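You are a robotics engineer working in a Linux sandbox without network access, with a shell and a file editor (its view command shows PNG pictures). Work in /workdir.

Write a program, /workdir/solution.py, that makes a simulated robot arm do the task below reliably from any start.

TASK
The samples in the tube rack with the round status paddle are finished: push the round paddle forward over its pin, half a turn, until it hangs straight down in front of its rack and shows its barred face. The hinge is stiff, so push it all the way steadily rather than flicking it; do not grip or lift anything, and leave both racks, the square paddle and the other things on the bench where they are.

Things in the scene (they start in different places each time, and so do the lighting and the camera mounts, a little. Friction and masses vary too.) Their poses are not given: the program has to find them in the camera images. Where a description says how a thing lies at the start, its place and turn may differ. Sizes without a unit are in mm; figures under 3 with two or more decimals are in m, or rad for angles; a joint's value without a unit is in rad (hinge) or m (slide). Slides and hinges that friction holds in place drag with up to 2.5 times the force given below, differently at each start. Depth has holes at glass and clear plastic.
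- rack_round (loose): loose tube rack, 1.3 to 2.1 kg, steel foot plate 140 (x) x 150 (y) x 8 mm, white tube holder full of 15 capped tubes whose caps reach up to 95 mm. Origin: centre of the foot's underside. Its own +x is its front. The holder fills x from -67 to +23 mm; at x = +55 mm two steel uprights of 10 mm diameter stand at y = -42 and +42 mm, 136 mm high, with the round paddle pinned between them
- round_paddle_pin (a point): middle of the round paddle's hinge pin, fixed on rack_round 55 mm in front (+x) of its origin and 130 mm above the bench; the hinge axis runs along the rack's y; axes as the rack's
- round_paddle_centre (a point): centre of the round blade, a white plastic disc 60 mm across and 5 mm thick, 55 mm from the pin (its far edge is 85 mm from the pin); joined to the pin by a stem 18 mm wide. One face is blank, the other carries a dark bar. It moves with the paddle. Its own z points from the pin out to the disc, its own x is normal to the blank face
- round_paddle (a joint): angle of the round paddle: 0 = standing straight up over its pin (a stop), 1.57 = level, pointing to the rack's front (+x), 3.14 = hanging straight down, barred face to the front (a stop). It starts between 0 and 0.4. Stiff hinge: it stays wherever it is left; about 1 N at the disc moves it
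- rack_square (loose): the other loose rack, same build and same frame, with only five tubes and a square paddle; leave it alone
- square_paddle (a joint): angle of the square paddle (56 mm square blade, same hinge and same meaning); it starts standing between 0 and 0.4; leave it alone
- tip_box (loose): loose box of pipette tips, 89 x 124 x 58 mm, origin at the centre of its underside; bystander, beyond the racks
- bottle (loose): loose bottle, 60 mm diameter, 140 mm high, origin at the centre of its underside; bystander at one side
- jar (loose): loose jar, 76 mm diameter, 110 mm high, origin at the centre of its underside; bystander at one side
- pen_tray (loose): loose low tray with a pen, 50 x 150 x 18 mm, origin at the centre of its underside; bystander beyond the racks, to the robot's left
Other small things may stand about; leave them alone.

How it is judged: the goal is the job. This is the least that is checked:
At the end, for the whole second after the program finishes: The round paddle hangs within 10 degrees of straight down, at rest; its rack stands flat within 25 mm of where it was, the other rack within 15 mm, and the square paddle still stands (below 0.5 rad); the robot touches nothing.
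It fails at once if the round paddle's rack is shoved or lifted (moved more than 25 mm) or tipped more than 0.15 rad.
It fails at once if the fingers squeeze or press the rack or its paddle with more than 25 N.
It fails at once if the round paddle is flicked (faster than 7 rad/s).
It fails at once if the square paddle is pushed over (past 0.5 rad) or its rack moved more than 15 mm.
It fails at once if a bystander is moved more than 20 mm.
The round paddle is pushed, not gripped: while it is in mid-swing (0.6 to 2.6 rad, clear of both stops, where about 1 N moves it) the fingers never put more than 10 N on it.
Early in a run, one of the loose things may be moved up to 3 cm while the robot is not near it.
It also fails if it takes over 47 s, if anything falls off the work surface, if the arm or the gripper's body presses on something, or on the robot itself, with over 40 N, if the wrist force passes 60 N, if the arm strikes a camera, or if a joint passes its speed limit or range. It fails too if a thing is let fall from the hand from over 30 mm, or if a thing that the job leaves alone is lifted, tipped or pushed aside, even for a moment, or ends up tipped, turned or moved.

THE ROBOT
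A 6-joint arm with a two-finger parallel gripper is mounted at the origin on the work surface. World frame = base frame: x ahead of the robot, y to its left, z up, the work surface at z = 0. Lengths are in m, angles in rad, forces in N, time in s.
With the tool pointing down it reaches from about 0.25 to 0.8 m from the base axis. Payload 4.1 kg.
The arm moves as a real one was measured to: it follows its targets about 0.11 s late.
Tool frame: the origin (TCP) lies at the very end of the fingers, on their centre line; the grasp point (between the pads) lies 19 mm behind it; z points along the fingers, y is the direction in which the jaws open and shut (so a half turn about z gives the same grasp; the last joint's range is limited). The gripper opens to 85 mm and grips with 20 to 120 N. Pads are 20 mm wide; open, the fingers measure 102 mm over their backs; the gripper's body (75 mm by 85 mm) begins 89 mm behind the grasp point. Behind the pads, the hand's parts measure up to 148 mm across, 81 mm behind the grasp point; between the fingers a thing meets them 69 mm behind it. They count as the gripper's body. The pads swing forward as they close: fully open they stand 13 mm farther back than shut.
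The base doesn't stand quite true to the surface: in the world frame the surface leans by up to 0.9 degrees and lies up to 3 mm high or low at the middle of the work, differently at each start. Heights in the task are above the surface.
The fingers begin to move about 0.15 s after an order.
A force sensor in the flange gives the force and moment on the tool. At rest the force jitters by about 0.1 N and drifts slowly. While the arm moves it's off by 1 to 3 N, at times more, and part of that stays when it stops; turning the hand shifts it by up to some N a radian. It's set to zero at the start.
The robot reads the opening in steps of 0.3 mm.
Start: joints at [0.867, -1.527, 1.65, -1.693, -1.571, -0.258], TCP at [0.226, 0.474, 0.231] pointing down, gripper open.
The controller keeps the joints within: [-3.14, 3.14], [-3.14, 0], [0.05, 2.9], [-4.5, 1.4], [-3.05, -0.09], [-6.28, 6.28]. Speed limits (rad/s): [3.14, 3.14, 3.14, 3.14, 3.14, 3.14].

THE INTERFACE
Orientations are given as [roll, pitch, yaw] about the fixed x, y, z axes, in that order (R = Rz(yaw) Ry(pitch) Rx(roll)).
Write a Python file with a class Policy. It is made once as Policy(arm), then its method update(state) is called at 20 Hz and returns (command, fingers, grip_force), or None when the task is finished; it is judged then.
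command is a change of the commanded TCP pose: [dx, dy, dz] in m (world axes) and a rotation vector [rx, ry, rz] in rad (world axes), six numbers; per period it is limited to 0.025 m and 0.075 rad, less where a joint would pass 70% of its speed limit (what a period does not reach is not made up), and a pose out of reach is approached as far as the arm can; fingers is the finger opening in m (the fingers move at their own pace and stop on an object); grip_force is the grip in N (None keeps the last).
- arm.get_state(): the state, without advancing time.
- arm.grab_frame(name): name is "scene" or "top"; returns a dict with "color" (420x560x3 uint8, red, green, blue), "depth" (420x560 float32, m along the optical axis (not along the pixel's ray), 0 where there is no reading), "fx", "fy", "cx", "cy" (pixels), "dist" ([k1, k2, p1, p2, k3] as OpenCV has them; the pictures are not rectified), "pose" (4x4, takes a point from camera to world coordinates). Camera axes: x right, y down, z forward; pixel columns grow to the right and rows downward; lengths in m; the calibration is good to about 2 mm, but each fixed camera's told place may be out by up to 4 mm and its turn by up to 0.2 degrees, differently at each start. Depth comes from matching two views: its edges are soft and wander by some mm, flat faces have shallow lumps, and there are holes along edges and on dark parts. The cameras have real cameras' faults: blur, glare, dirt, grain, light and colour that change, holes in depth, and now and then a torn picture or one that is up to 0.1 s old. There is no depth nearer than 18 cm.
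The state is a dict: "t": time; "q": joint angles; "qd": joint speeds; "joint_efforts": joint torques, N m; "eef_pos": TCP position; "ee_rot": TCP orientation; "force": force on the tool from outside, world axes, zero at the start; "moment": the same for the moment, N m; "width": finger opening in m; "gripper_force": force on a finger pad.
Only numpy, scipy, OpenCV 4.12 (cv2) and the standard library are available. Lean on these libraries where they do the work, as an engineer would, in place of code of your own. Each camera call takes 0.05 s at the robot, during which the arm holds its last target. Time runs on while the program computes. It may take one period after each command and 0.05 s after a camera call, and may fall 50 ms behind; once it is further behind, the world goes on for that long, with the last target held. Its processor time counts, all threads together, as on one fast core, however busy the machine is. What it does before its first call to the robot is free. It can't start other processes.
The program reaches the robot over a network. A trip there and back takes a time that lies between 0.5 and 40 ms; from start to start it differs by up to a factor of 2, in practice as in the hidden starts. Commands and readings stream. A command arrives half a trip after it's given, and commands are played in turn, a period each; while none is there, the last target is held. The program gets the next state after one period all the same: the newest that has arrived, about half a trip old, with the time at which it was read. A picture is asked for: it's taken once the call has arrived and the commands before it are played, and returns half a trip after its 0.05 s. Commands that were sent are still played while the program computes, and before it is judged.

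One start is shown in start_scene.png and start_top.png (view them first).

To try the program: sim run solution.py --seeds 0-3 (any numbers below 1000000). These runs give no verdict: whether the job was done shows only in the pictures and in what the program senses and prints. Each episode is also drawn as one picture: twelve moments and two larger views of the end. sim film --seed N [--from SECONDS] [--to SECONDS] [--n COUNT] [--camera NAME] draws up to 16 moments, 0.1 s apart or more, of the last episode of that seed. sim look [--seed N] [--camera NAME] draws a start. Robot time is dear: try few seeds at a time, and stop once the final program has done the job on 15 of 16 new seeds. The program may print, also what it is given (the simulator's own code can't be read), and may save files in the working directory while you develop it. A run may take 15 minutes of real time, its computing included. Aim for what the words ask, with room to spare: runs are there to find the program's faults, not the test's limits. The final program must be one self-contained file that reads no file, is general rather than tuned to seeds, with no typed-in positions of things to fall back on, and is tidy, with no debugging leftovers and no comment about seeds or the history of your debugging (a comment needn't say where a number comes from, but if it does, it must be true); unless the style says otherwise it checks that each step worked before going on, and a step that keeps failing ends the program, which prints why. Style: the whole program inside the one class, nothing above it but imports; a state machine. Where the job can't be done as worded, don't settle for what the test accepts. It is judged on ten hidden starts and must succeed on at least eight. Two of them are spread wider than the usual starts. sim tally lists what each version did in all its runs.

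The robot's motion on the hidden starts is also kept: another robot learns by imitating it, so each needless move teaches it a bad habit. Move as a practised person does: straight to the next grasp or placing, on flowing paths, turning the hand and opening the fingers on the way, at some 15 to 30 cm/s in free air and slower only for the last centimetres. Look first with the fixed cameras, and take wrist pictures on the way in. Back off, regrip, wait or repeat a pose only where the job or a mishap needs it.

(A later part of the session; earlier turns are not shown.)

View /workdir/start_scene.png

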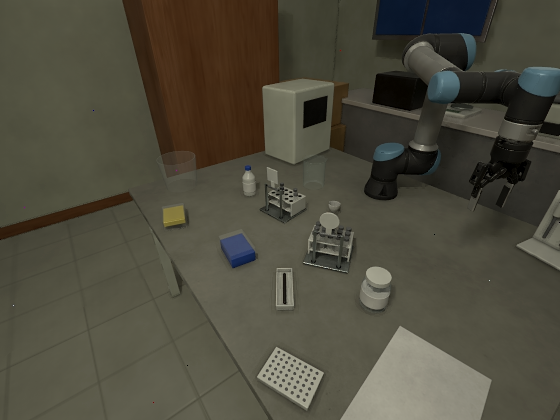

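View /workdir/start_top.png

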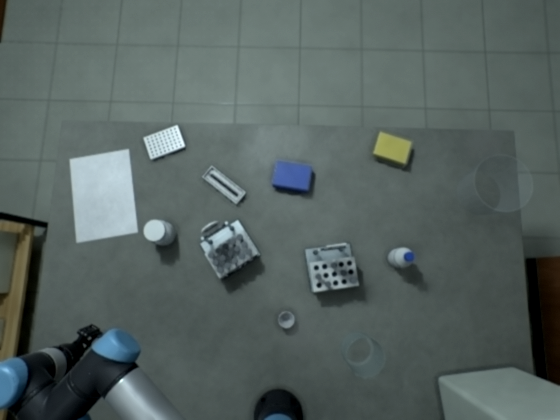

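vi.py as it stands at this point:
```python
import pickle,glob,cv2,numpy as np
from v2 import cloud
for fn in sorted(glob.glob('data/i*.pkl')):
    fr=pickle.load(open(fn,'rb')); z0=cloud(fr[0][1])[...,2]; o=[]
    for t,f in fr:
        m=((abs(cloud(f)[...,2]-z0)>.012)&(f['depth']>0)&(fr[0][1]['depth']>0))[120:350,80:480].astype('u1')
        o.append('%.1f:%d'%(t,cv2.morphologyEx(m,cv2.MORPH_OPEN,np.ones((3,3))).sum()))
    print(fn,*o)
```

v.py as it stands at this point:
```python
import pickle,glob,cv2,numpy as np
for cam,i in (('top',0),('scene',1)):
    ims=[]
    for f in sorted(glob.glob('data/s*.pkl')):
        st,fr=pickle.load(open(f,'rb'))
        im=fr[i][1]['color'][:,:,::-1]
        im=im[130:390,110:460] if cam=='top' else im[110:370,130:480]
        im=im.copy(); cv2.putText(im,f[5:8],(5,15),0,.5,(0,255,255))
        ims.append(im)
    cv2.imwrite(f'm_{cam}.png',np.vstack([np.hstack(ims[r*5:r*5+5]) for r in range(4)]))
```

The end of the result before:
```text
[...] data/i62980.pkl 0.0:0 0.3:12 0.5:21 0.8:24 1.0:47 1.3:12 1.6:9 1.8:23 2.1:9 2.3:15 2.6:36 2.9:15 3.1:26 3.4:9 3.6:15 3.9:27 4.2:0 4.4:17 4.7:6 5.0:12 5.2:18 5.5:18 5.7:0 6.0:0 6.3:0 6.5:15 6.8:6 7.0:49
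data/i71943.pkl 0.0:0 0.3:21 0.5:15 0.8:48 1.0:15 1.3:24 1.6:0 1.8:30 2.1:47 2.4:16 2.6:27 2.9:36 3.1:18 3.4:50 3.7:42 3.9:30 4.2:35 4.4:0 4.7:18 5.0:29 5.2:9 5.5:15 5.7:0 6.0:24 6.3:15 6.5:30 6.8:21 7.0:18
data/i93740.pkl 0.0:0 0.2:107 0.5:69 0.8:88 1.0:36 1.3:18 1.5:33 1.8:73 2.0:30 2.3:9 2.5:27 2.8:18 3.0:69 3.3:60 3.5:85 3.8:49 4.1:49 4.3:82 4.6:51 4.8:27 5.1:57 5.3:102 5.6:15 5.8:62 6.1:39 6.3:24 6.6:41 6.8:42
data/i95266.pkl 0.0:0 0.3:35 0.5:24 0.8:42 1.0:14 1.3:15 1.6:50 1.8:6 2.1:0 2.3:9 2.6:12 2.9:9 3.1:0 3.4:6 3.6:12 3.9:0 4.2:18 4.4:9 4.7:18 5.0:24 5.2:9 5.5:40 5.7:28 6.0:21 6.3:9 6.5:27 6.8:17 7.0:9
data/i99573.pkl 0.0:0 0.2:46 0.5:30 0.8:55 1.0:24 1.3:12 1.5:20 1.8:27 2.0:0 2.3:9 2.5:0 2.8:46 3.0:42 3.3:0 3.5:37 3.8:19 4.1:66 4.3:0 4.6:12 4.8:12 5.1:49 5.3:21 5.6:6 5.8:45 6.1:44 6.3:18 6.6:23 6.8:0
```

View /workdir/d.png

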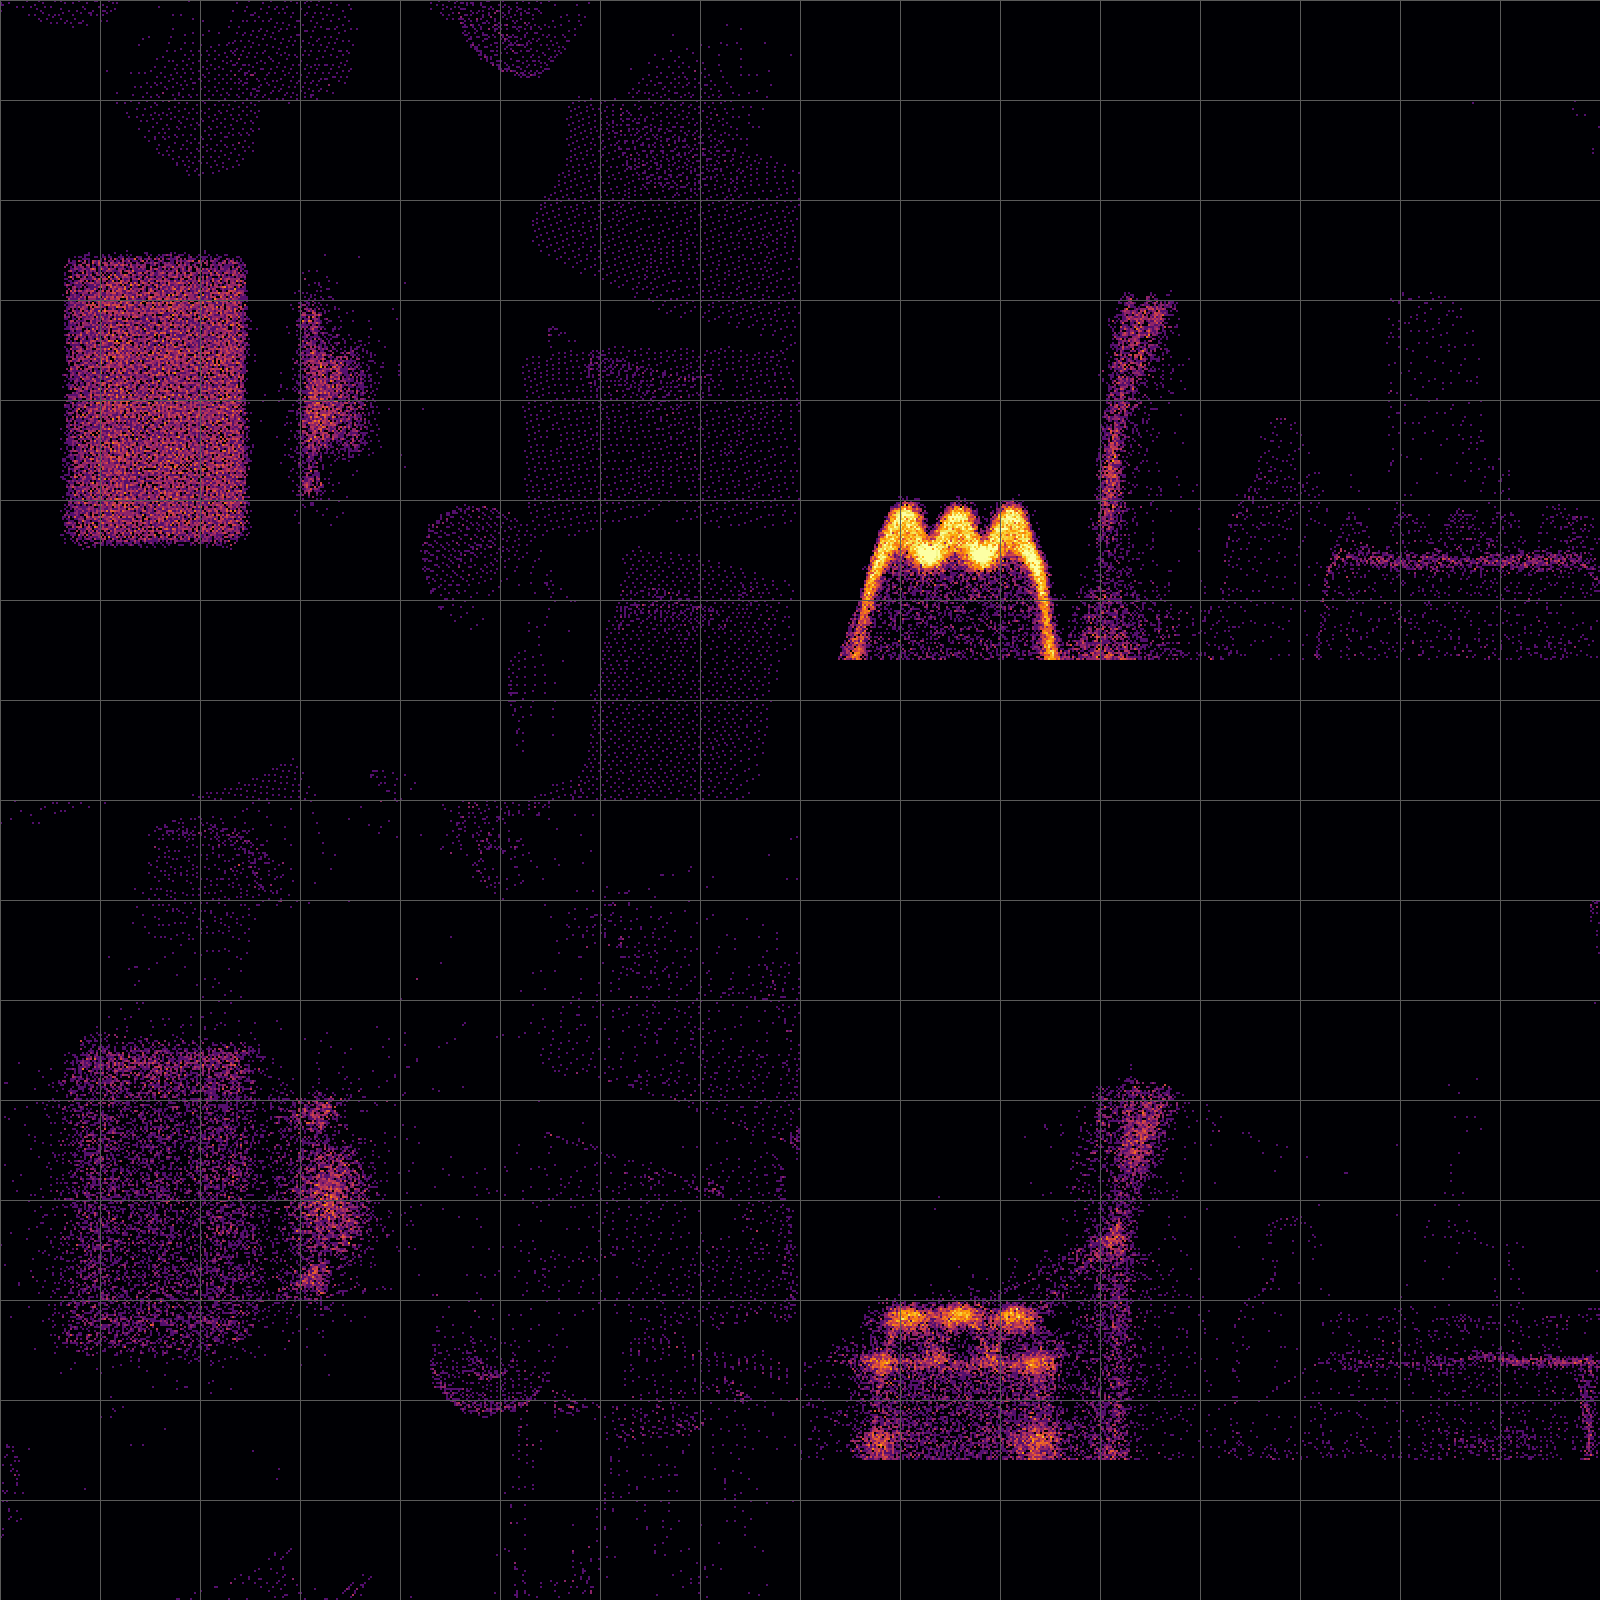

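```bash
cd /workdir; cat > vi.py <<'E'
import pickle,glob,cv2,numpy as np
o=[]
for fn in sorted(glob.glob('data/i*.pkl')):
    fr=pickle.load(open(fn,'rb'))
    g=lambda f:(lambda a:a/a.mean()*110)(cv2.cvtColor(f['color'],cv2.COLOR_RGB2GRAY).astype('f4'))[100:400,40:520]
    a,b=g(fr[0][1]),g(fr[-1][1]); o.append(np.clip(np.dstack([a,a,b]),0,255).astype('u1'))
cv2.imwrite('d.png',np.vstack([np.hstack(o[:4]),np.hstack(o[4:])]))
E
python3 vi.py
```

View /workdir/d.png

View /workdir/pics/film_28_20.png

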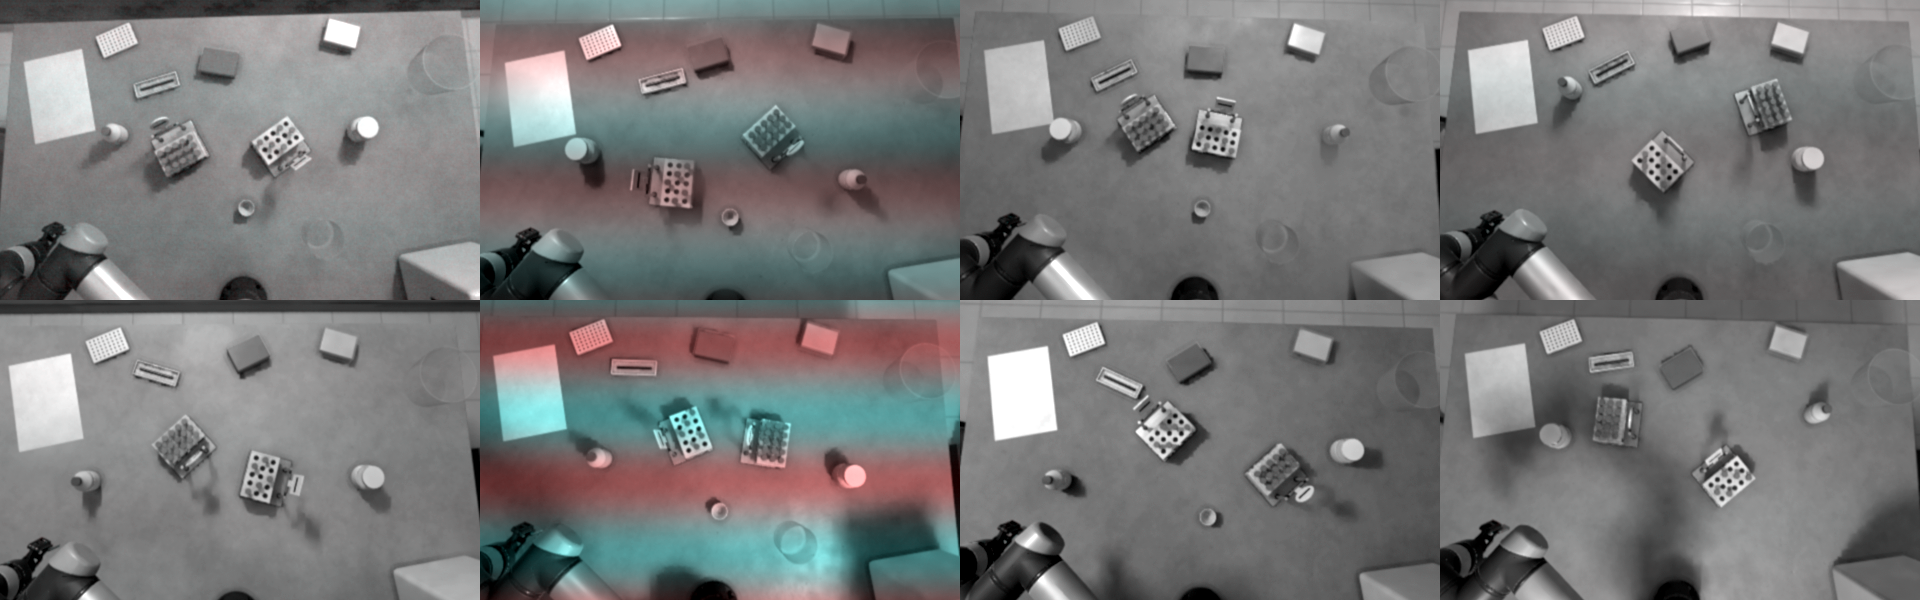

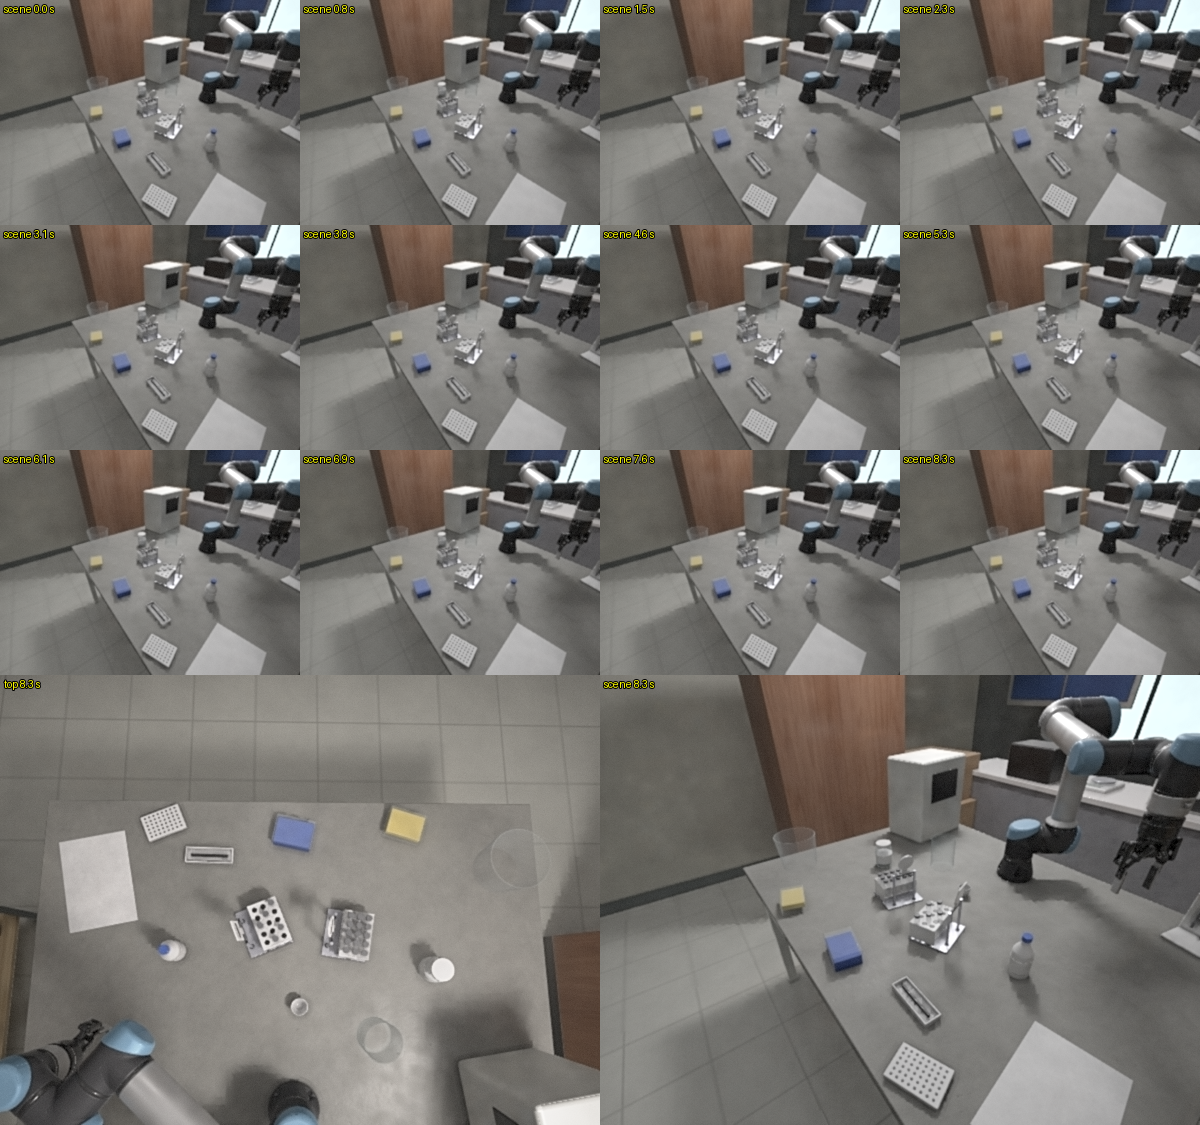

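```bash
cd /workdir; cat > solution.py <<'E'
import itertools

import cv2
import numpy as np
from scipy.optimize import least_squares
from scipy.spatial.transform import Rotation, Slerp


class Policy:
    """Push the round status paddle over its pin until it hangs straight down.

    The shut fingers come down behind the paddle and follow one arc about its pin.
    The hand leans forward on the way so that its knuckles stay off the hinge, and
    the last millimetres are felt for with the force sensor.

    States: look -> approach -> swing -> seat -> withdraw -> check -> finished.
    Lengths are in m. "Local" points are in the rack's frame (+x front, z up).
    """

    PERIOD = 0.05
    MAX_LOOKS = 4
    MAX_PUSHES = 3

    # The rack.
    HOLDER_X = -0.022
    HOLDER_HALF = np.array([0.045, 0.070])
    HOLDER_TOP = 0.070
    FULL_RACK_CAPS = 0.26       # least share of a full holder that is covered by caps
    PIN = np.array([0.055, 0.0, 0.130])
    DISC_ARM = 0.055
    DISC_HALF_THICKNESS = 0.0025

    # The shut hand as boxes: from, to (behind the TCP), half size in tool x and y.
    PAD_HALF = 0.010
    HAND = np.array([[0.000, 0.040, 0.011, 0.016],
                     [0.040, 0.070, 0.020, 0.042],
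                     [0.070, 0.108, 0.020, 0.066],
                     [0.108, 0.190, 0.038, 0.043],
                     [0.190, 0.330, 0.046, 0.046]])
    GRIP = 20.0

    # The push.
    ARC_RADIUS = 0.058
    CRUISE_HEIGHT = 0.255
    SEAT_WINDOW = 0.009         # the stop is felt for this far either side of its place
    WANTED_CLEARANCE = 0.040
    FREE_SPEED = 0.28
    SWING_SPEED = 0.10
    SEAT_SPEED = 0.015
    TURN_RATE = 1.1
    ACCELERATION = 0.8
    BUMP_FORCE = 15.0
    JAM_FORCE = 8.0
    STOP_FORCE = 2.0

    def __init__(self, arm):
        self.arm = arm
        self.state = self.look
        self.looks = 0
        self.pushes = 0
        self.rays = {}
        self.position = None    # commanded TCP pose
        self.rotation = None
        self.route = []         # (position, rotation, stage) for each coming period
        self.forces = []        # readings since the present state began
        self.paddle_angle = 0.0
        self.felt_stop = False

    def update(self, state):
        if self.position is None:
            self.position = np.array(state["eef_pos"])
            self.rotation = Rotation.from_euler("xyz", state["ee_rot"])
        self.forces.append(np.array(state["force"]))
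        self.state()
        if self.state is None:
            return None
        command = np.zeros(6)
        if self.route:
            position, rotation, _ = self.route.pop(0)
            command = np.r_[position - self.position,
                            (rotation * self.rotation.inv()).as_rotvec()]
            self.position, self.rotation = position, rotation
        return command, 0.0, self.GRIP

    # ------------------------------------------------------------------ states

    def enter(self, state):
        self.state = state
        self.forces = self.forces[-1:]

    def finish(self, message):
        print(message)
        self.state = None

    def look(self):
        """Find the rack with the round paddle and what stands around it."""
        self.looks += 1
        if self.survey(self.take("top", 3), self.take("scene", 2)):
            self.start_push()
        elif self.looks >= self.MAX_LOOKS:
            self.finish("Stopped: the full rack with the round paddle was not found.")

    def start_push(self):
        if self.pushes >= self.MAX_PUSHES:
            self.finish(f"Stopped: the paddle is not down after {self.pushes} pushes.")
            return
        self.pushes += 1
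        self.felt_stop = False
        if self.plan_push():
            self.enter(self.approach)

    def approach(self):
        """Fly in over the racks; before coming down, see that the rack is still there."""
        if self.force_change() > self.BUMP_FORCE:
            self.start_withdrawal("Bumped into something on the way in.")
        elif self.stage() == "descend":
            if self.rack_moved([self.take("scene")]) and self.follow_rack():
                if not self.plan_push():
                    return
            self.enter(self.descend)

    def descend(self):
        """Come down behind the paddle."""
        if self.force_change() > self.JAM_FORCE:
            self.start_withdrawal("Bumped into something behind the paddle.")
        elif self.stage() == "swing":
            self.enter(self.swing)

    def swing(self):
        """Carry the paddle round its pin."""
        if self.force_change() > self.JAM_FORCE:
            self.start_withdrawal("The paddle resists more than its hinge should.")
        elif self.stage() == "seat":
            self.enter(self.seat)

    def seat(self):
        """Creep on until the paddle's lower stop pushes back."""
        push_back = np.array(self.forces) @ self.rack_axes()[:, 0]
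        if len(push_back) > 3 and push_back[-1] - np.median(push_back[:-1]) > self.STOP_FORCE:
            self.felt_stop = True
            self.start_withdrawal()
        elif not self.route:
            self.start_withdrawal("The paddle's lower stop was not felt.")

    def start_withdrawal(self, mishap=None):
        if mishap:
            print(mishap)
        self.plan_withdrawal()
        self.enter(self.withdraw)

    def withdraw(self):
        """Leave the paddle and rise out of the cameras' way."""
        if not self.route:
            self.enter(self.check)

    def check(self):
        """Finish if the paddle hangs; otherwise push on from where it is."""
        views = [self.take("scene"), self.take("top")]
        if self.rack_moved(views):
            self.follow_rack()
        angle = self.see_paddle(views)
        if angle is None:
            hangs = self.felt_stop
        else:
            hangs = angle > (2.75 if self.felt_stop else 3.05)
        if hangs:
            self.finish("Done: the round paddle hangs down.")
        else:
            self.paddle_angle = angle or 0.0
            self.start_push()

    def stage(self):
        return self.route[0][2] if self.route else None

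    def force_change(self):
        return np.linalg.norm(self.forces[-1] - self.forces[0])

    # ------------------------------------------------------------------ frames

    @staticmethod
    def yaw_matrix(yaw):
        c, s = np.cos(yaw), np.sin(yaw)
        return np.array([[c, -s, 0.0], [s, c, 0.0], [0.0, 0.0, 1.0]])

    def rack_axes(self):
        return self.yaw_matrix(self.rack[2])

    def rack_origin(self, rack):
        return np.array([rack[0], rack[1], self.bench @ [rack[0], rack[1], 1.0]])

    def to_world(self, local, rack):
        """A rack's pose is (x, y, yaw)."""
        return local @ self.yaw_matrix(rack[2]).T + self.rack_origin(rack)

    def to_local(self, world, rack):
        return (world - self.rack_origin(rack)) @ self.yaw_matrix(rack[2])

    # ------------------------------------------------------------------ seeing

    def take(self, name, count=1):
        """A camera's view, with the per-pixel median of `count` depth pictures."""
        frames = [self.arm.grab_frame(name) for _ in range(count)]
        depths = np.sort([f["depth"] for f in frames], axis=0)
        holes = (depths == 0).sum(axis=0)
        middle = np.minimum((holes + count) // 2, count - 1)
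        view = dict(frames[0], name=name, depth=np.take_along_axis(depths, middle[None], 0)[0])
        view["K"] = np.array([[view["fx"], 0, view["cx"]], [0, view["fy"], view["cy"]], [0, 0, 1]])
        return view

    def cloud(self, view):
        """World points of a view that lie over the bench within the arm's reach."""
        depth = view["depth"]
        if view["name"] not in self.rays:
            pixels = np.indices(depth.shape, dtype=np.float32)[::-1].reshape(2, -1).T
            rays = cv2.undistortPoints(pixels[:, None].copy(), view["K"], view["dist"])[:, 0]
            self.rays[view["name"]] = np.c_[rays, np.ones(len(rays))]
        seen = depth.ravel() > 0
        points = self.rays[view["name"]][seen] * depth.ravel()[seen, None]
        points = points @ view["pose"][:3, :3].T + view["pose"][:3, 3]
        x, y, z = points.T
        return points[(x > 0.12) & (x < 0.92) & (abs(y) < 0.6) & (z > -0.04) & (z < 0.24)]

    def agreement(self, points, view, tolerance):
        """Per point: up to 1 where the view shows a surface there, -1 where the camera
        sees past it, 0 where it is hidden or there is no reading."""
        x, y, z = np.moveaxis((points - view["pose"][:3, 3]) @ view["pose"][:3, :3], -1, 0)
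        x, y = x / z, y / z
        r2 = x * x + y * y
        bulge = 1 + r2 * (view["dist"][0] + r2 * view["dist"][1])
        rows, columns = view["depth"].shape
        u = np.rint(view["fx"] * x * bulge + view["cx"]).astype(int).clip(0, columns - 1)
        v = np.rint(view["fy"] * y * bulge + view["cy"]).astype(int).clip(0, rows - 1)
        depth = view["depth"][v, u]
        beyond = (depth - z) / tolerance
        score = np.maximum(1 - beyond ** 2, np.where(beyond > 0, -1.0, 0.0))
        return np.where(depth > 0, score, 0.0)

    @staticmethod
    def fit_bench(points):
        """Coefficients (a, b, c) of the bench's plane z = a x + b y + c."""
        points = points[abs(points[:, 2]) < 0.025][::10]
        terms = np.c_[points[:, :2], np.ones(len(points))]
        near = np.ones(len(points), bool)
        for band in (0.012, 0.006, 0.005, 0.004):
            plane = np.linalg.lstsq(terms[near], points[near, 2], rcond=None)[0]
            near = abs(terms @ plane - points[:, 2]) < band
        return plane

    def survey(self, top, scene):
        """Set the bench's plane, the rack's pose and looks, and the obstacles."""
        clouds = {"top": self.cloud(top), "scene": self.cloud(scene)}
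        if min(len(points) for points in clouds.values()) < 5000:
            return False
        planes = {name: self.fit_bench(points) for name, points in clouds.items()}
        self.bench = (planes["top"] + planes["scene"]) / 2
        above = clouds["top"].copy()
        above[:, 2] -= above[:, :2] @ planes["top"][:2] + planes["top"][2]

        holders = [self.fit_holder(above, guess) for guess in self.match_holders(above)]
        holders.sort(key=lambda holder: -holder[1])
        if not holders or holders[0][1] < self.FULL_RACK_CAPS:
            return False
        racks = [self.find_front(pose, [top, scene]) for pose, _ in holders]
        self.rack = racks[0]

        self.looks_like = {}
        for name, points in clouds.items():
            local = self.to_local(points, self.rack)
            x, y, z = local.T
            body = local[(abs(x) < 0.075) & (abs(y) < 0.08) & (z > 0.03) & (z < 0.135)]
            self.looks_like[name] = body[::len(body) // 250 + 1]

        x, y, z = self.to_local(clouds["top"], self.rack).T
        foreign = (z > 0.035) & ~((x > -0.085) & (x < 0.102) & (abs(y) < 0.055)) \
            & ~((abs(x + 0.005) < 0.08) & (abs(y) < 0.085))
        cells, counts = np.unique(np.rint(clouds["top"][foreign] / 0.01), axis=0,
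                                  return_counts=True)
        other_blade = self.blade(np.linspace(0, 0.4, 3), 0.028).reshape(-1, 3)
        self.obstacles = np.vstack([cells[counts > 1] * 0.01]
                                   + [self.to_world(other_blade, rack) for rack in racks[1:]])
        return True

    def match_holders(self, above):
        """Rough poses (x, y, yaw) of up to two tube holders, by template matching."""
        cell, size = 0.005, 41
        corner = above[:, :2].min(axis=0)
        index = np.rint((above[:, :2] - corner) / cell).astype(int)
        plan = np.zeros(index.max(axis=0) + 1, np.float32)
        plan[tuple(index[(above[:, 2] > 0.055) & (above[:, 2] < 0.1)].T)] = 1
        offsets = (np.moveaxis(np.indices((size, size)), 0, -1) - size // 2) * cell
        yaws = np.arange(0, np.pi, np.pi / 18)
        scores = []
        for yaw in yaws:
            outside = (abs(offsets @ self.yaw_matrix(yaw)[:2, :2]) - self.HOLDER_HALF).max(axis=-1)
            template = np.select([outside < 0, outside < 0.02], [1.0, -1.0]) / (outside < 0).sum()
            scores.append(cv2.filter2D(plan, -1, template, borderType=cv2.BORDER_CONSTANT))
        scores = np.array(scores)
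        found = []
        while len(found) < 2 and scores.max() > 0.55:
            k, i, j = np.unravel_index(scores.argmax(), scores.shape)
            found.append(np.r_[corner + np.array([i, j]) * cell, yaws[k]])
            scores[:, max(i - 20, 0):i + 21, max(j - 20, 0):j + 21] = 0
        return found

    def fit_holder(self, above, guess):
        """A holder's exact pose, and the share of its top that caps cover."""
        def outside(pose, points):
            local = (points[:, :2] - pose[:2]) @ self.yaw_matrix(pose[2])[:2, :2]
            return (abs(local) - self.HOLDER_HALF).max(axis=1)

        distance = outside(guess, above)
        rim = above[(abs(distance) < 0.018) & (above[:, 2] < 0.1)]
        height = rim[:, 2].clip(0.01, self.HOLDER_TOP)

        def misfit(pose):
            step = (1 - np.tanh((outside(pose, rim) - 0.001) / 0.005)) / 2
            return 0.01 + (self.HOLDER_TOP - 0.01) * step - height

        pose = least_squares(misfit, guess, loss="soft_l1", f_scale=0.01,
                             x_scale=[1, 1, 15], max_nfev=20).x
        return pose, np.mean(above[distance < 0, 2] > self.HOLDER_TOP + 0.01)

    def blade(self, angles, half_size):
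        """Local points on a square patch of the blade, for each of the angles."""
        across, along = np.mgrid[-1:1:5j, -1:1:5j].reshape(2, -1) * half_size
        radius = self.DISC_ARM + along
        x, z = np.outer(np.sin(angles), radius), np.outer(np.cos(angles), radius)
        return self.PIN + np.stack([x, np.broadcast_to(across, x.shape), z], axis=-1)

    def blade_scores(self, angles, rack, views):
        points = self.to_world(self.blade(angles, 0.016), rack)
        return sum(self.agreement(points, view, 0.02).mean(axis=1) for view in views)

    def find_front(self, holder, views):
        """Of the two rack poses that a holder allows, the one with a paddle in front."""
        racks = [np.r_[holder[:2] - self.HOLDER_X * self.yaw_matrix(yaw)[:2, 0], yaw]
                 for yaw in (holder[2], holder[2] + np.pi)]
        angles = np.linspace(-0.1, 0.5, 13)
        return max(racks, key=lambda rack: self.blade_scores(angles, rack, views).max())

    def see_paddle(self, views):
        """The round paddle's angle, or None if it is hidden."""
        angles = np.linspace(0, np.pi + 0.15, 67)
        scores = self.blade_scores(angles, self.rack, views)
        return angles[scores.argmax()] if scores.max() > 0.35 else None

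    def register(self, views):
        """The rack pose that best explains the views, and its gain over the held one."""
        def scores(pose, shifts, turns):
            moves = np.array(list(itertools.product(shifts, shifts, [0.0])))
            poses, totals = [], []
            for turn in turns:
                turned = pose + [0, 0, turn]
                total = np.zeros(len(moves))
                for view in views:
                    points = self.to_world(self.looks_like[view["name"]], turned)
                    total += self.agreement(points + moves[:, None], view, 0.015).sum(axis=1)
                poses.append(turned + moves)
                totals.append(total)
            count = sum(len(self.looks_like[view["name"]]) for view in views)
            return np.vstack(poses), np.concatenate(totals) / max(count, 1)

        held = scores(self.rack, [0.0], [0.0])[1][0]
        pose = self.rack
        for shifts, turns in ((np.linspace(-0.036, 0.036, 13), [0.0]),
                              (np.linspace(-0.006, 0.006, 5), np.linspace(-0.2, 0.2, 5)),
                              (np.linspace(-0.002, 0.002, 5), np.linspace(-0.06, 0.06, 5))):
            poses, totals = scores(pose, shifts, turns)
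            pose = poses[totals.argmax()]
        return pose, totals.max() - held

    def rack_moved(self, views):
        return self.register(views)[1] > 0.1

    def follow_rack(self):
        """Take a second, better look and adopt the rack's new pose if it has one."""
        pose, gain = self.register([self.take("scene", 2), self.take("top")])
        if gain < 0.05:
            return False
        print(f"The rack has moved by {np.linalg.norm(pose[:2] - self.rack[:2]) * 1000:.0f} mm.")
        self.rack = pose
        return True

    # ---------------------------------------------------------------- planning

    def arc(self, angles, style):
        """TCP positions and rotations at the given angles about the pin.

        A style is the hand's final forward tilt, its final sideways lean, and how
        far to the side of the disc's middle the fingers push.
        """
        tilt, lean, side = style
        local = self.PIN + np.c_[self.ARC_RADIUS * np.sin(angles), np.full(len(angles), side),
                                 self.ARC_RADIUS * np.cos(angles)]
        leans = np.c_[tilt * self.ease((angles - 1.3) / 1.7), lean * self.ease(angles / 2.2)]
        tool_x = self.rotation.apply([1, 0, 0])
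        half_turn = np.pi * (tool_x @ self.rack_axes()[:, 0] < 0)
        rotations = (Rotation.from_euler("z", self.rack[2]) * Rotation.from_euler("yx", leans)
                     * Rotation.from_euler("xz", [np.pi, half_turn]))
        return self.to_world(local, self.rack), rotations

    @staticmethod
    def ease(share):
        share = np.clip(share, 0, 1)
        return share * share * (3 - 2 * share)

    def arc_angle(self, tilt, gap):
        """Where on the arc the fingers are `gap` short of the hanging paddle."""
        offset = self.DISC_HALF_THICKNESS + self.PAD_HALF * np.cos(tilt) + gap
        return np.pi - np.arcsin(offset / self.ARC_RADIUS)

    def clearance(self, style):
        """Least distance between the hand and the obstacles during the swing."""
        positions, rotations = self.arc(np.linspace(1.2, self.arc_angle(style[0], 0), 8), style)
        near = self.obstacles[np.linalg.norm(self.obstacles - positions[3], axis=1) < 0.2]
        points = (near - positions[:, None]) @ rotations.as_matrix()
        start, end, half_x, half_y = self.HAND.T
        centres = np.c_[np.zeros((len(start), 2)), -(start + end) / 2]
        gaps = abs(points[:, :, None] - centres) - np.c_[half_x, half_y, (end - start) / 2]
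        return np.linalg.norm(gaps.clip(min=0), axis=-1).min(initial=self.WANTED_CLEARANCE)

    def choose_style(self):
        """The plainest way to hold the hand that keeps it well clear of other things."""
        plain = (0.40, 0.0, 0.0)
        if self.clearance(plain) >= self.WANTED_CLEARANCE:
            return plain
        leans = [(0.0, 0.0), (0.18, -0.003), (-0.18, 0.003), (0.36, -0.006), (-0.36, 0.006)]
        styles = [(tilt, *lean) for tilt in (0.40, 0.33) for lean in leans]
        return max(styles, key=lambda s: self.clearance(s) + 0.08 * s[0] - 0.015 * abs(s[1]))

    def plan_push(self):
        """Lay one route from the present pose, in behind the paddle and round the pin."""
        style = self.choose_style()
        if self.clearance(style) <= 0:
            self.finish("Stopped: there is no room for the hand in front of the rack.")
            return False
        first = np.clip(self.paddle_angle - 0.7, -0.1, 2.0)
        angles = np.linspace(first, self.arc_angle(style[0], -self.SEAT_WINDOW), 200)
        arc, arc_rotations = self.arc(angles, style)
        seating = angles > self.arc_angle(style[0], self.SEAT_WINDOW + 0.002)

        here, entry = self.to_local(np.array([self.position, arc[0]]), self.rack)
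        behind = entry - 0.04 * np.array([np.cos(first), 0, -np.sin(first)])
        back = (here - behind) * [1, 1, 0]
        distance = np.linalg.norm(back)
        back /= max(distance, 0.1)
        over = behind + [min(0.0, 0.05 * back[0]), 0.03 * back[1], 0]
        climb = here - 0.06 * back
        over[2] = climb[2] = self.CRUISE_HEIGHT
        corners = [here, climb, over, behind, entry] if distance > 0.12 else [here, over, behind, entry]
        flight = self.rounded(np.array(corners), 0.035)[:-1]
        travelled = self.lengths(flight)
        descent = np.argmax(np.linalg.norm(flight - over, axis=1) < 0.035)
        turn = Slerp([0, 1], Rotation.concatenate([self.rotation, arc_rotations[0]]))
        turned = self.ease(travelled / max(travelled[-1] - 0.04, 0.01))

        self.set_route(
            np.vstack([self.to_world(flight, self.rack), arc]),
            Rotation.concatenate([turn(turned), arc_rotations]),
            np.r_[np.full(len(flight), self.FREE_SPEED),
                  np.where(seating, self.SEAT_SPEED, self.SWING_SPEED)],
            np.r_[np.where(np.arange(len(flight)) < descent, "fly", "descend"),
                  np.where(seating, "seat", "swing")])
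        return True

    def plan_withdrawal(self):
        """Step back from the blade the way the fingers came, then rise."""
        here = self.to_local(self.position, self.rack)
        x, _, z = here - self.PIN
        back = here + 0.02 * np.array([-z, 0, x]) / np.hypot(x, z)
        back[2] = max(back[2], here[2])
        up = np.r_[back[:2], max(self.CRUISE_HEIGHT, back[2] + 0.02)]
        path = self.to_world(self.rounded(np.array([here, back, up]), 0.02), self.rack)
        count = len(path)
        self.set_route(path, Rotation.concatenate([self.rotation] * count),
                       np.full(count, self.FREE_SPEED), np.full(count, "withdraw"))

    @staticmethod
    def lengths(path):
        return np.r_[0, np.cumsum(np.linalg.norm(np.diff(path, axis=0), axis=1))]

    def rounded(self, corners, cut):
        """Closely spaced points along a polyline whose corners are rounded off."""
        t = np.linspace(0, 1, 60)[:, None]
        pieces = [corners[:1]]
        for before, corner, after in zip(corners, corners[1:], corners[2:]):
            a, b = (corner + (end - corner) * min(0.5, cut / (np.linalg.norm(end - corner) + 1e-9))
                    for end in (before, after))
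            pieces.append((1 - t) ** 2 * a + 2 * t * (1 - t) * corner + t ** 2 * b)
        path = np.vstack(pieces + [corners[-1:]])
        lengths = self.lengths(path)
        even = np.linspace(0, lengths[-1], int(lengths[-1] / 0.002) + 3)
        return np.stack([np.interp(even, lengths, axis) for axis in path.T], axis=1)

    def set_route(self, path, rotations, speeds, stages):
        """Time a path from rest to rest within the speed, turn and acceleration limits."""
        steps = np.diff(self.lengths(path))
        headings = np.diff(path, axis=0) / steps[:, None]
        bends = np.linalg.norm(np.diff(headings, axis=0), axis=1) * 2 / (steps[1:] + steps[:-1])
        turns = (rotations[1:] * rotations[:-1].inv()).magnitude() / steps
        speeds = np.minimum(speeds, self.TURN_RATE / (np.r_[turns, 0] + 1e-9))
        speeds[1:-1] = np.minimum(speeds[1:-1], np.sqrt(self.ACCELERATION / (bends + 1e-9)))
        speeds[[0, -1]] = 0
        budget = 2 * self.ACCELERATION * self.lengths(path)
        rising = np.minimum.accumulate(speeds ** 2 - budget) + budget
        falling = np.minimum.accumulate((speeds ** 2 + budget)[::-1])[::-1] - budget
        speeds = np.sqrt(np.minimum(rising, falling).clip(min=0))
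        times = np.r_[0, np.cumsum(2 * steps / (speeds[1:] + speeds[:-1]))]
        ticks = np.r_[np.arange(self.PERIOD, times[-1], self.PERIOD), times[-1]]
        positions = np.stack([np.interp(ticks, times, axis) for axis in path.T], axis=1)
        self.route = list(zip(positions, Slerp(times, rotations)(ticks),
                              stages[np.searchsorted(times, ticks)]))
E
cat > off.py <<'E'
import pickle,glob,time,numpy as np
from solution import Policy
class Arm:
    def __init__(s,fr): s.fr=fr; s.i={'top':0,'scene':0}
    def grab_frame(s,n):
        l=[f for k,f in s.fr if k==n]; s.i[n]+=1; return l[(s.i[n]-1)%len(l)]
if __name__=='__main__':
  for fn in sorted(glob.glob('data/s*.pkl')):
    st,fr=pickle.load(open(fn,'rb')); p=Policy(Arm(fr)); t=time.process_time(); p.update(st); t=time.process_time()-t
    v=[p.take('scene'),p.take('top')]
    sty=p.choose_style(); r=p.rack.copy()
    ang=np.linspace(-.1,.5,13); flip=np.r_[r[:2]-.044*p.rack_axes()[:2,0],r[2]+np.pi]
    t2=time.process_time(); g0=p.register(v[:1])[1]; t2=time.process_time()-t2
    rng=np.random.default_rng(0); e=[];gs=[]
    for k in range(8):
        a=rng.uniform(0,6.28); p.rack=r+[*(np.array([np.cos(a),np.sin(a)])*rng.uniform(.008,.03)),rng.uniform(-.15,.15)]
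        q,g=p.register(v[:1]); e.append([np.linalg.norm(q[:2]-r[:2])*1e3,abs(q[2]-r[2])*57]); gs.append(g)
    p.rack=r
    print(fn[5:8],'%.3f %.3f %4.0f'%(r[0],r[1],np.degrees(r[2])%360),'front %.2f/%.2f'%(p.blade_scores(ang,r,v).max(),p.blade_scores(ang,flip,v).max()),'ang',p.see_paddle(v) and round(p.see_paddle(v),2),sty,'clr %.0f/%.0f'%(p.clearance((.4,0,0))*1e3,p.clearance(sty)*1e3),'T %.2f cpu %.2f %.3f'%(len(p.route)*.05,t,t2),'g0 %.2f gmin %.2f'%(g0,min(gs)),np.max(e,0).round(1))
  for fn in sorted(glob.glob('data/i*.pkl')):
    fr=pickle.load(open(fn,'rb')); p=Policy(Arm([('top',f) for _,f in fr])); R=[]
    for _ in fr:
        v=p.take('top'); R.append(p.rack if p.survey(v,dict(v,name='scene')) else [np.nan]*3)
    R=np.array(R); R[:,2]%=2*np.pi; print(fn,R.mean(0).round(3),(np.ptp(R,axis=0)*[1e3,1e3,57]).round(1))
E
OMP_NUM_THREADS=1 OPENBLAS_NUM_THREADS=1 python3 off.py
```

```text
s00 0.498 0.253  133 front 1.58/-1.96 ang 0.15 (0.4, -0.36, 0.006) clr 7/40 T 5.20 cpu 0.24 0.005 g0 0.01 gmin 0.63 [1.9 0.8]
s01 0.499 -0.111   79 front 1.57/-1.84 ang 0.3 (0.4, 0.0, 0.0) clr 40/40 T 6.20 cpu 0.21 0.005 g0 0.01 gmin 0.39 [2.5 1.8]
s02 0.448 0.165    8 front 1.76/-1.84 ang 0.25 (0.4, 0.0, 0.0) clr 40/40 T 5.15 cpu 0.20 0.006 g0 0.02 gmin 0.40 [1.9 2.5]
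s03 0.551 -0.257   51 front 1.63/-1.84 ang 0.2 (0.4, 0.0, 0.0) clr 40/40 T 6.70 cpu 0.21 0.005 g0 0.04 gmin 0.34 [3.8 1. ]
s04 0.523 0.219  327 front 0.77/-1.92 ang 0.2 (0.4, 0.0, 0.0) clr 40/40 T 5.30 cpu 0.20 0.005 g0 0.01 gmin 0.51 [2.4 1.6]
s05 0.460 -0.251   67 front 1.63/-1.88 ang 0.35 (0.4, 0.0, 0.0) clr 40/40 T 6.60 cpu 0.20 0.005 g0 0.01 gmin 0.37 [3.5 2.5]
s06 0.466 0.256  346 front 1.07/-1.96 ang 0.3 (0.4, 0.0, 0.0) clr 40/40 T 5.15 cpu 0.18 0.005 g0 0.01 gmin 0.45 [2.2 1.1]
s07 0.549 -0.114   75 front 1.67/-1.84 ang 0.15 (0.33, 0.0, 0.0) clr 13/21 T 6.25 cpu 0.19 0.004 g0 0.03 gmin 0.49 [3.5 1.1]
s08 0.428 0.117  321 front 0.78/-1.72 ang 0.1 (0.4, -0.18, 0.003) clr 33/40 T 5.25 cpu 0.20 0.004 g0 0.01 gmin 0.49 [2.4 1.1]
s09 0.583 -0.215  217 front 1.52/-1.92 ang 0.35 (0.4, 0.0, 0.0) clr 40/40 T 6.60 cpu 0.22 0.005 g0 0.01 gmin 0.38 [2.2 3.1]
s10 0.468 0.124   27 front 1.63/-1.92 ang 0.05 (0.4, 0.0, 0.0) clr 40/40 T 5.35 cpu 0.21 0.005 g0 0.00 gmin 0.51 [2.1 1.6]
s11 0.346 0.272  320 front 0.33/-1.92 ang None (0.4, 0.0, 0.0) clr 40/40 T 4.90 cpu 0.20 0.004 g0 0.01 gmin 0.49 [2.7 1. ]
s12 0.541 -0.268  203 front 1.60/-1.28 ang 0.45 (0.4, 0.0, 0.0) clr 40/40 T 6.70 cpu 0.20 0.006 g0 0.02 gmin 0.26 [4.5 1.8]
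s13 0.438 -0.084  342 front 0.93/-1.00 ang 0.35 (0.4, 0.0, 0.0) clr 28/28 T 5.90 cpu 0.18 0.004 g0 0.01 gmin 0.39 [2.1 1.8]
s14 0.613 -0.108  188 front 1.20/-1.64 ang 0.05 (0.4, 0.0, 0.0) clr 40/40 T 6.35 cpu 0.18 0.005 g0 0.04 gmin 0.37 [3.2 1.4]
s15 0.464 0.198  300 front 1.74/-1.92 ang 0.35 (0.4, 0.0, 0.0) clr 40/40 T 5.05 cpu 0.18 0.005 g0 0.00 gmin 0.56 [1.9 1.1]
s16 0.538 -0.146  232 front 1.23/-1.48 ang 0.1 (0.4, 0.0, 0.0) clr 40/40 T 6.30 cpu 0.18 0.004 g0 0.02 gmin 0.41 [1.8 1.8]
s17 0.554 0.160  272 front 1.16/-1.96 ang 0.4 (0.4, 0.0, 0.0) clr 40/40 T 5.40 cpu 0.17 0.005 g0 0.00 gmin 0.45 [1.4 1.4]
s18 0.560 -0.085  203 front 0.94/-1.40 ang 0.1 (0.4, 0.0, 0.0) clr 40/40 T 6.15 cpu 0.20 0.005 g0 0.01 gmin 0.27 [2.2 2.4]
s19 0.515 -0.168   97 front 1.57/-1.60 ang 0.25 (0.4, 0.0, 0.0) clr 40/40 T 6.40 cpu 0.20 0.004 g0 0.01 gmin 0.41 [2.6 1.6]
data/i12871.pkl [0.484 0.202 0.481] [1.8 2.6 1.4]
data/i18639.pkl [ 0.536 -0.159  3.867] [2.4 2.6 2.1]
data/i47000.pkl [0.564 0.174 0.616] [2.1 2.3 2.9]
data/i62980.pkl [ 0.625 -0.266  1.9  ] [2.2 2.7 2.1]
data/i71943.pkl [0.529 0.163 3.872] [3.1 3.4 3.5]
data/i93740.pkl [ 0.508 -0.172  1.408] [3.8 2.7 3. ]
data/i95266.pkl [ 0.422 -0.232  3.885] [2.4 1.7 2.9]
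data/i99573.pkl [0.575 0.21  4.617] [3.8 2.4 3.5]
```

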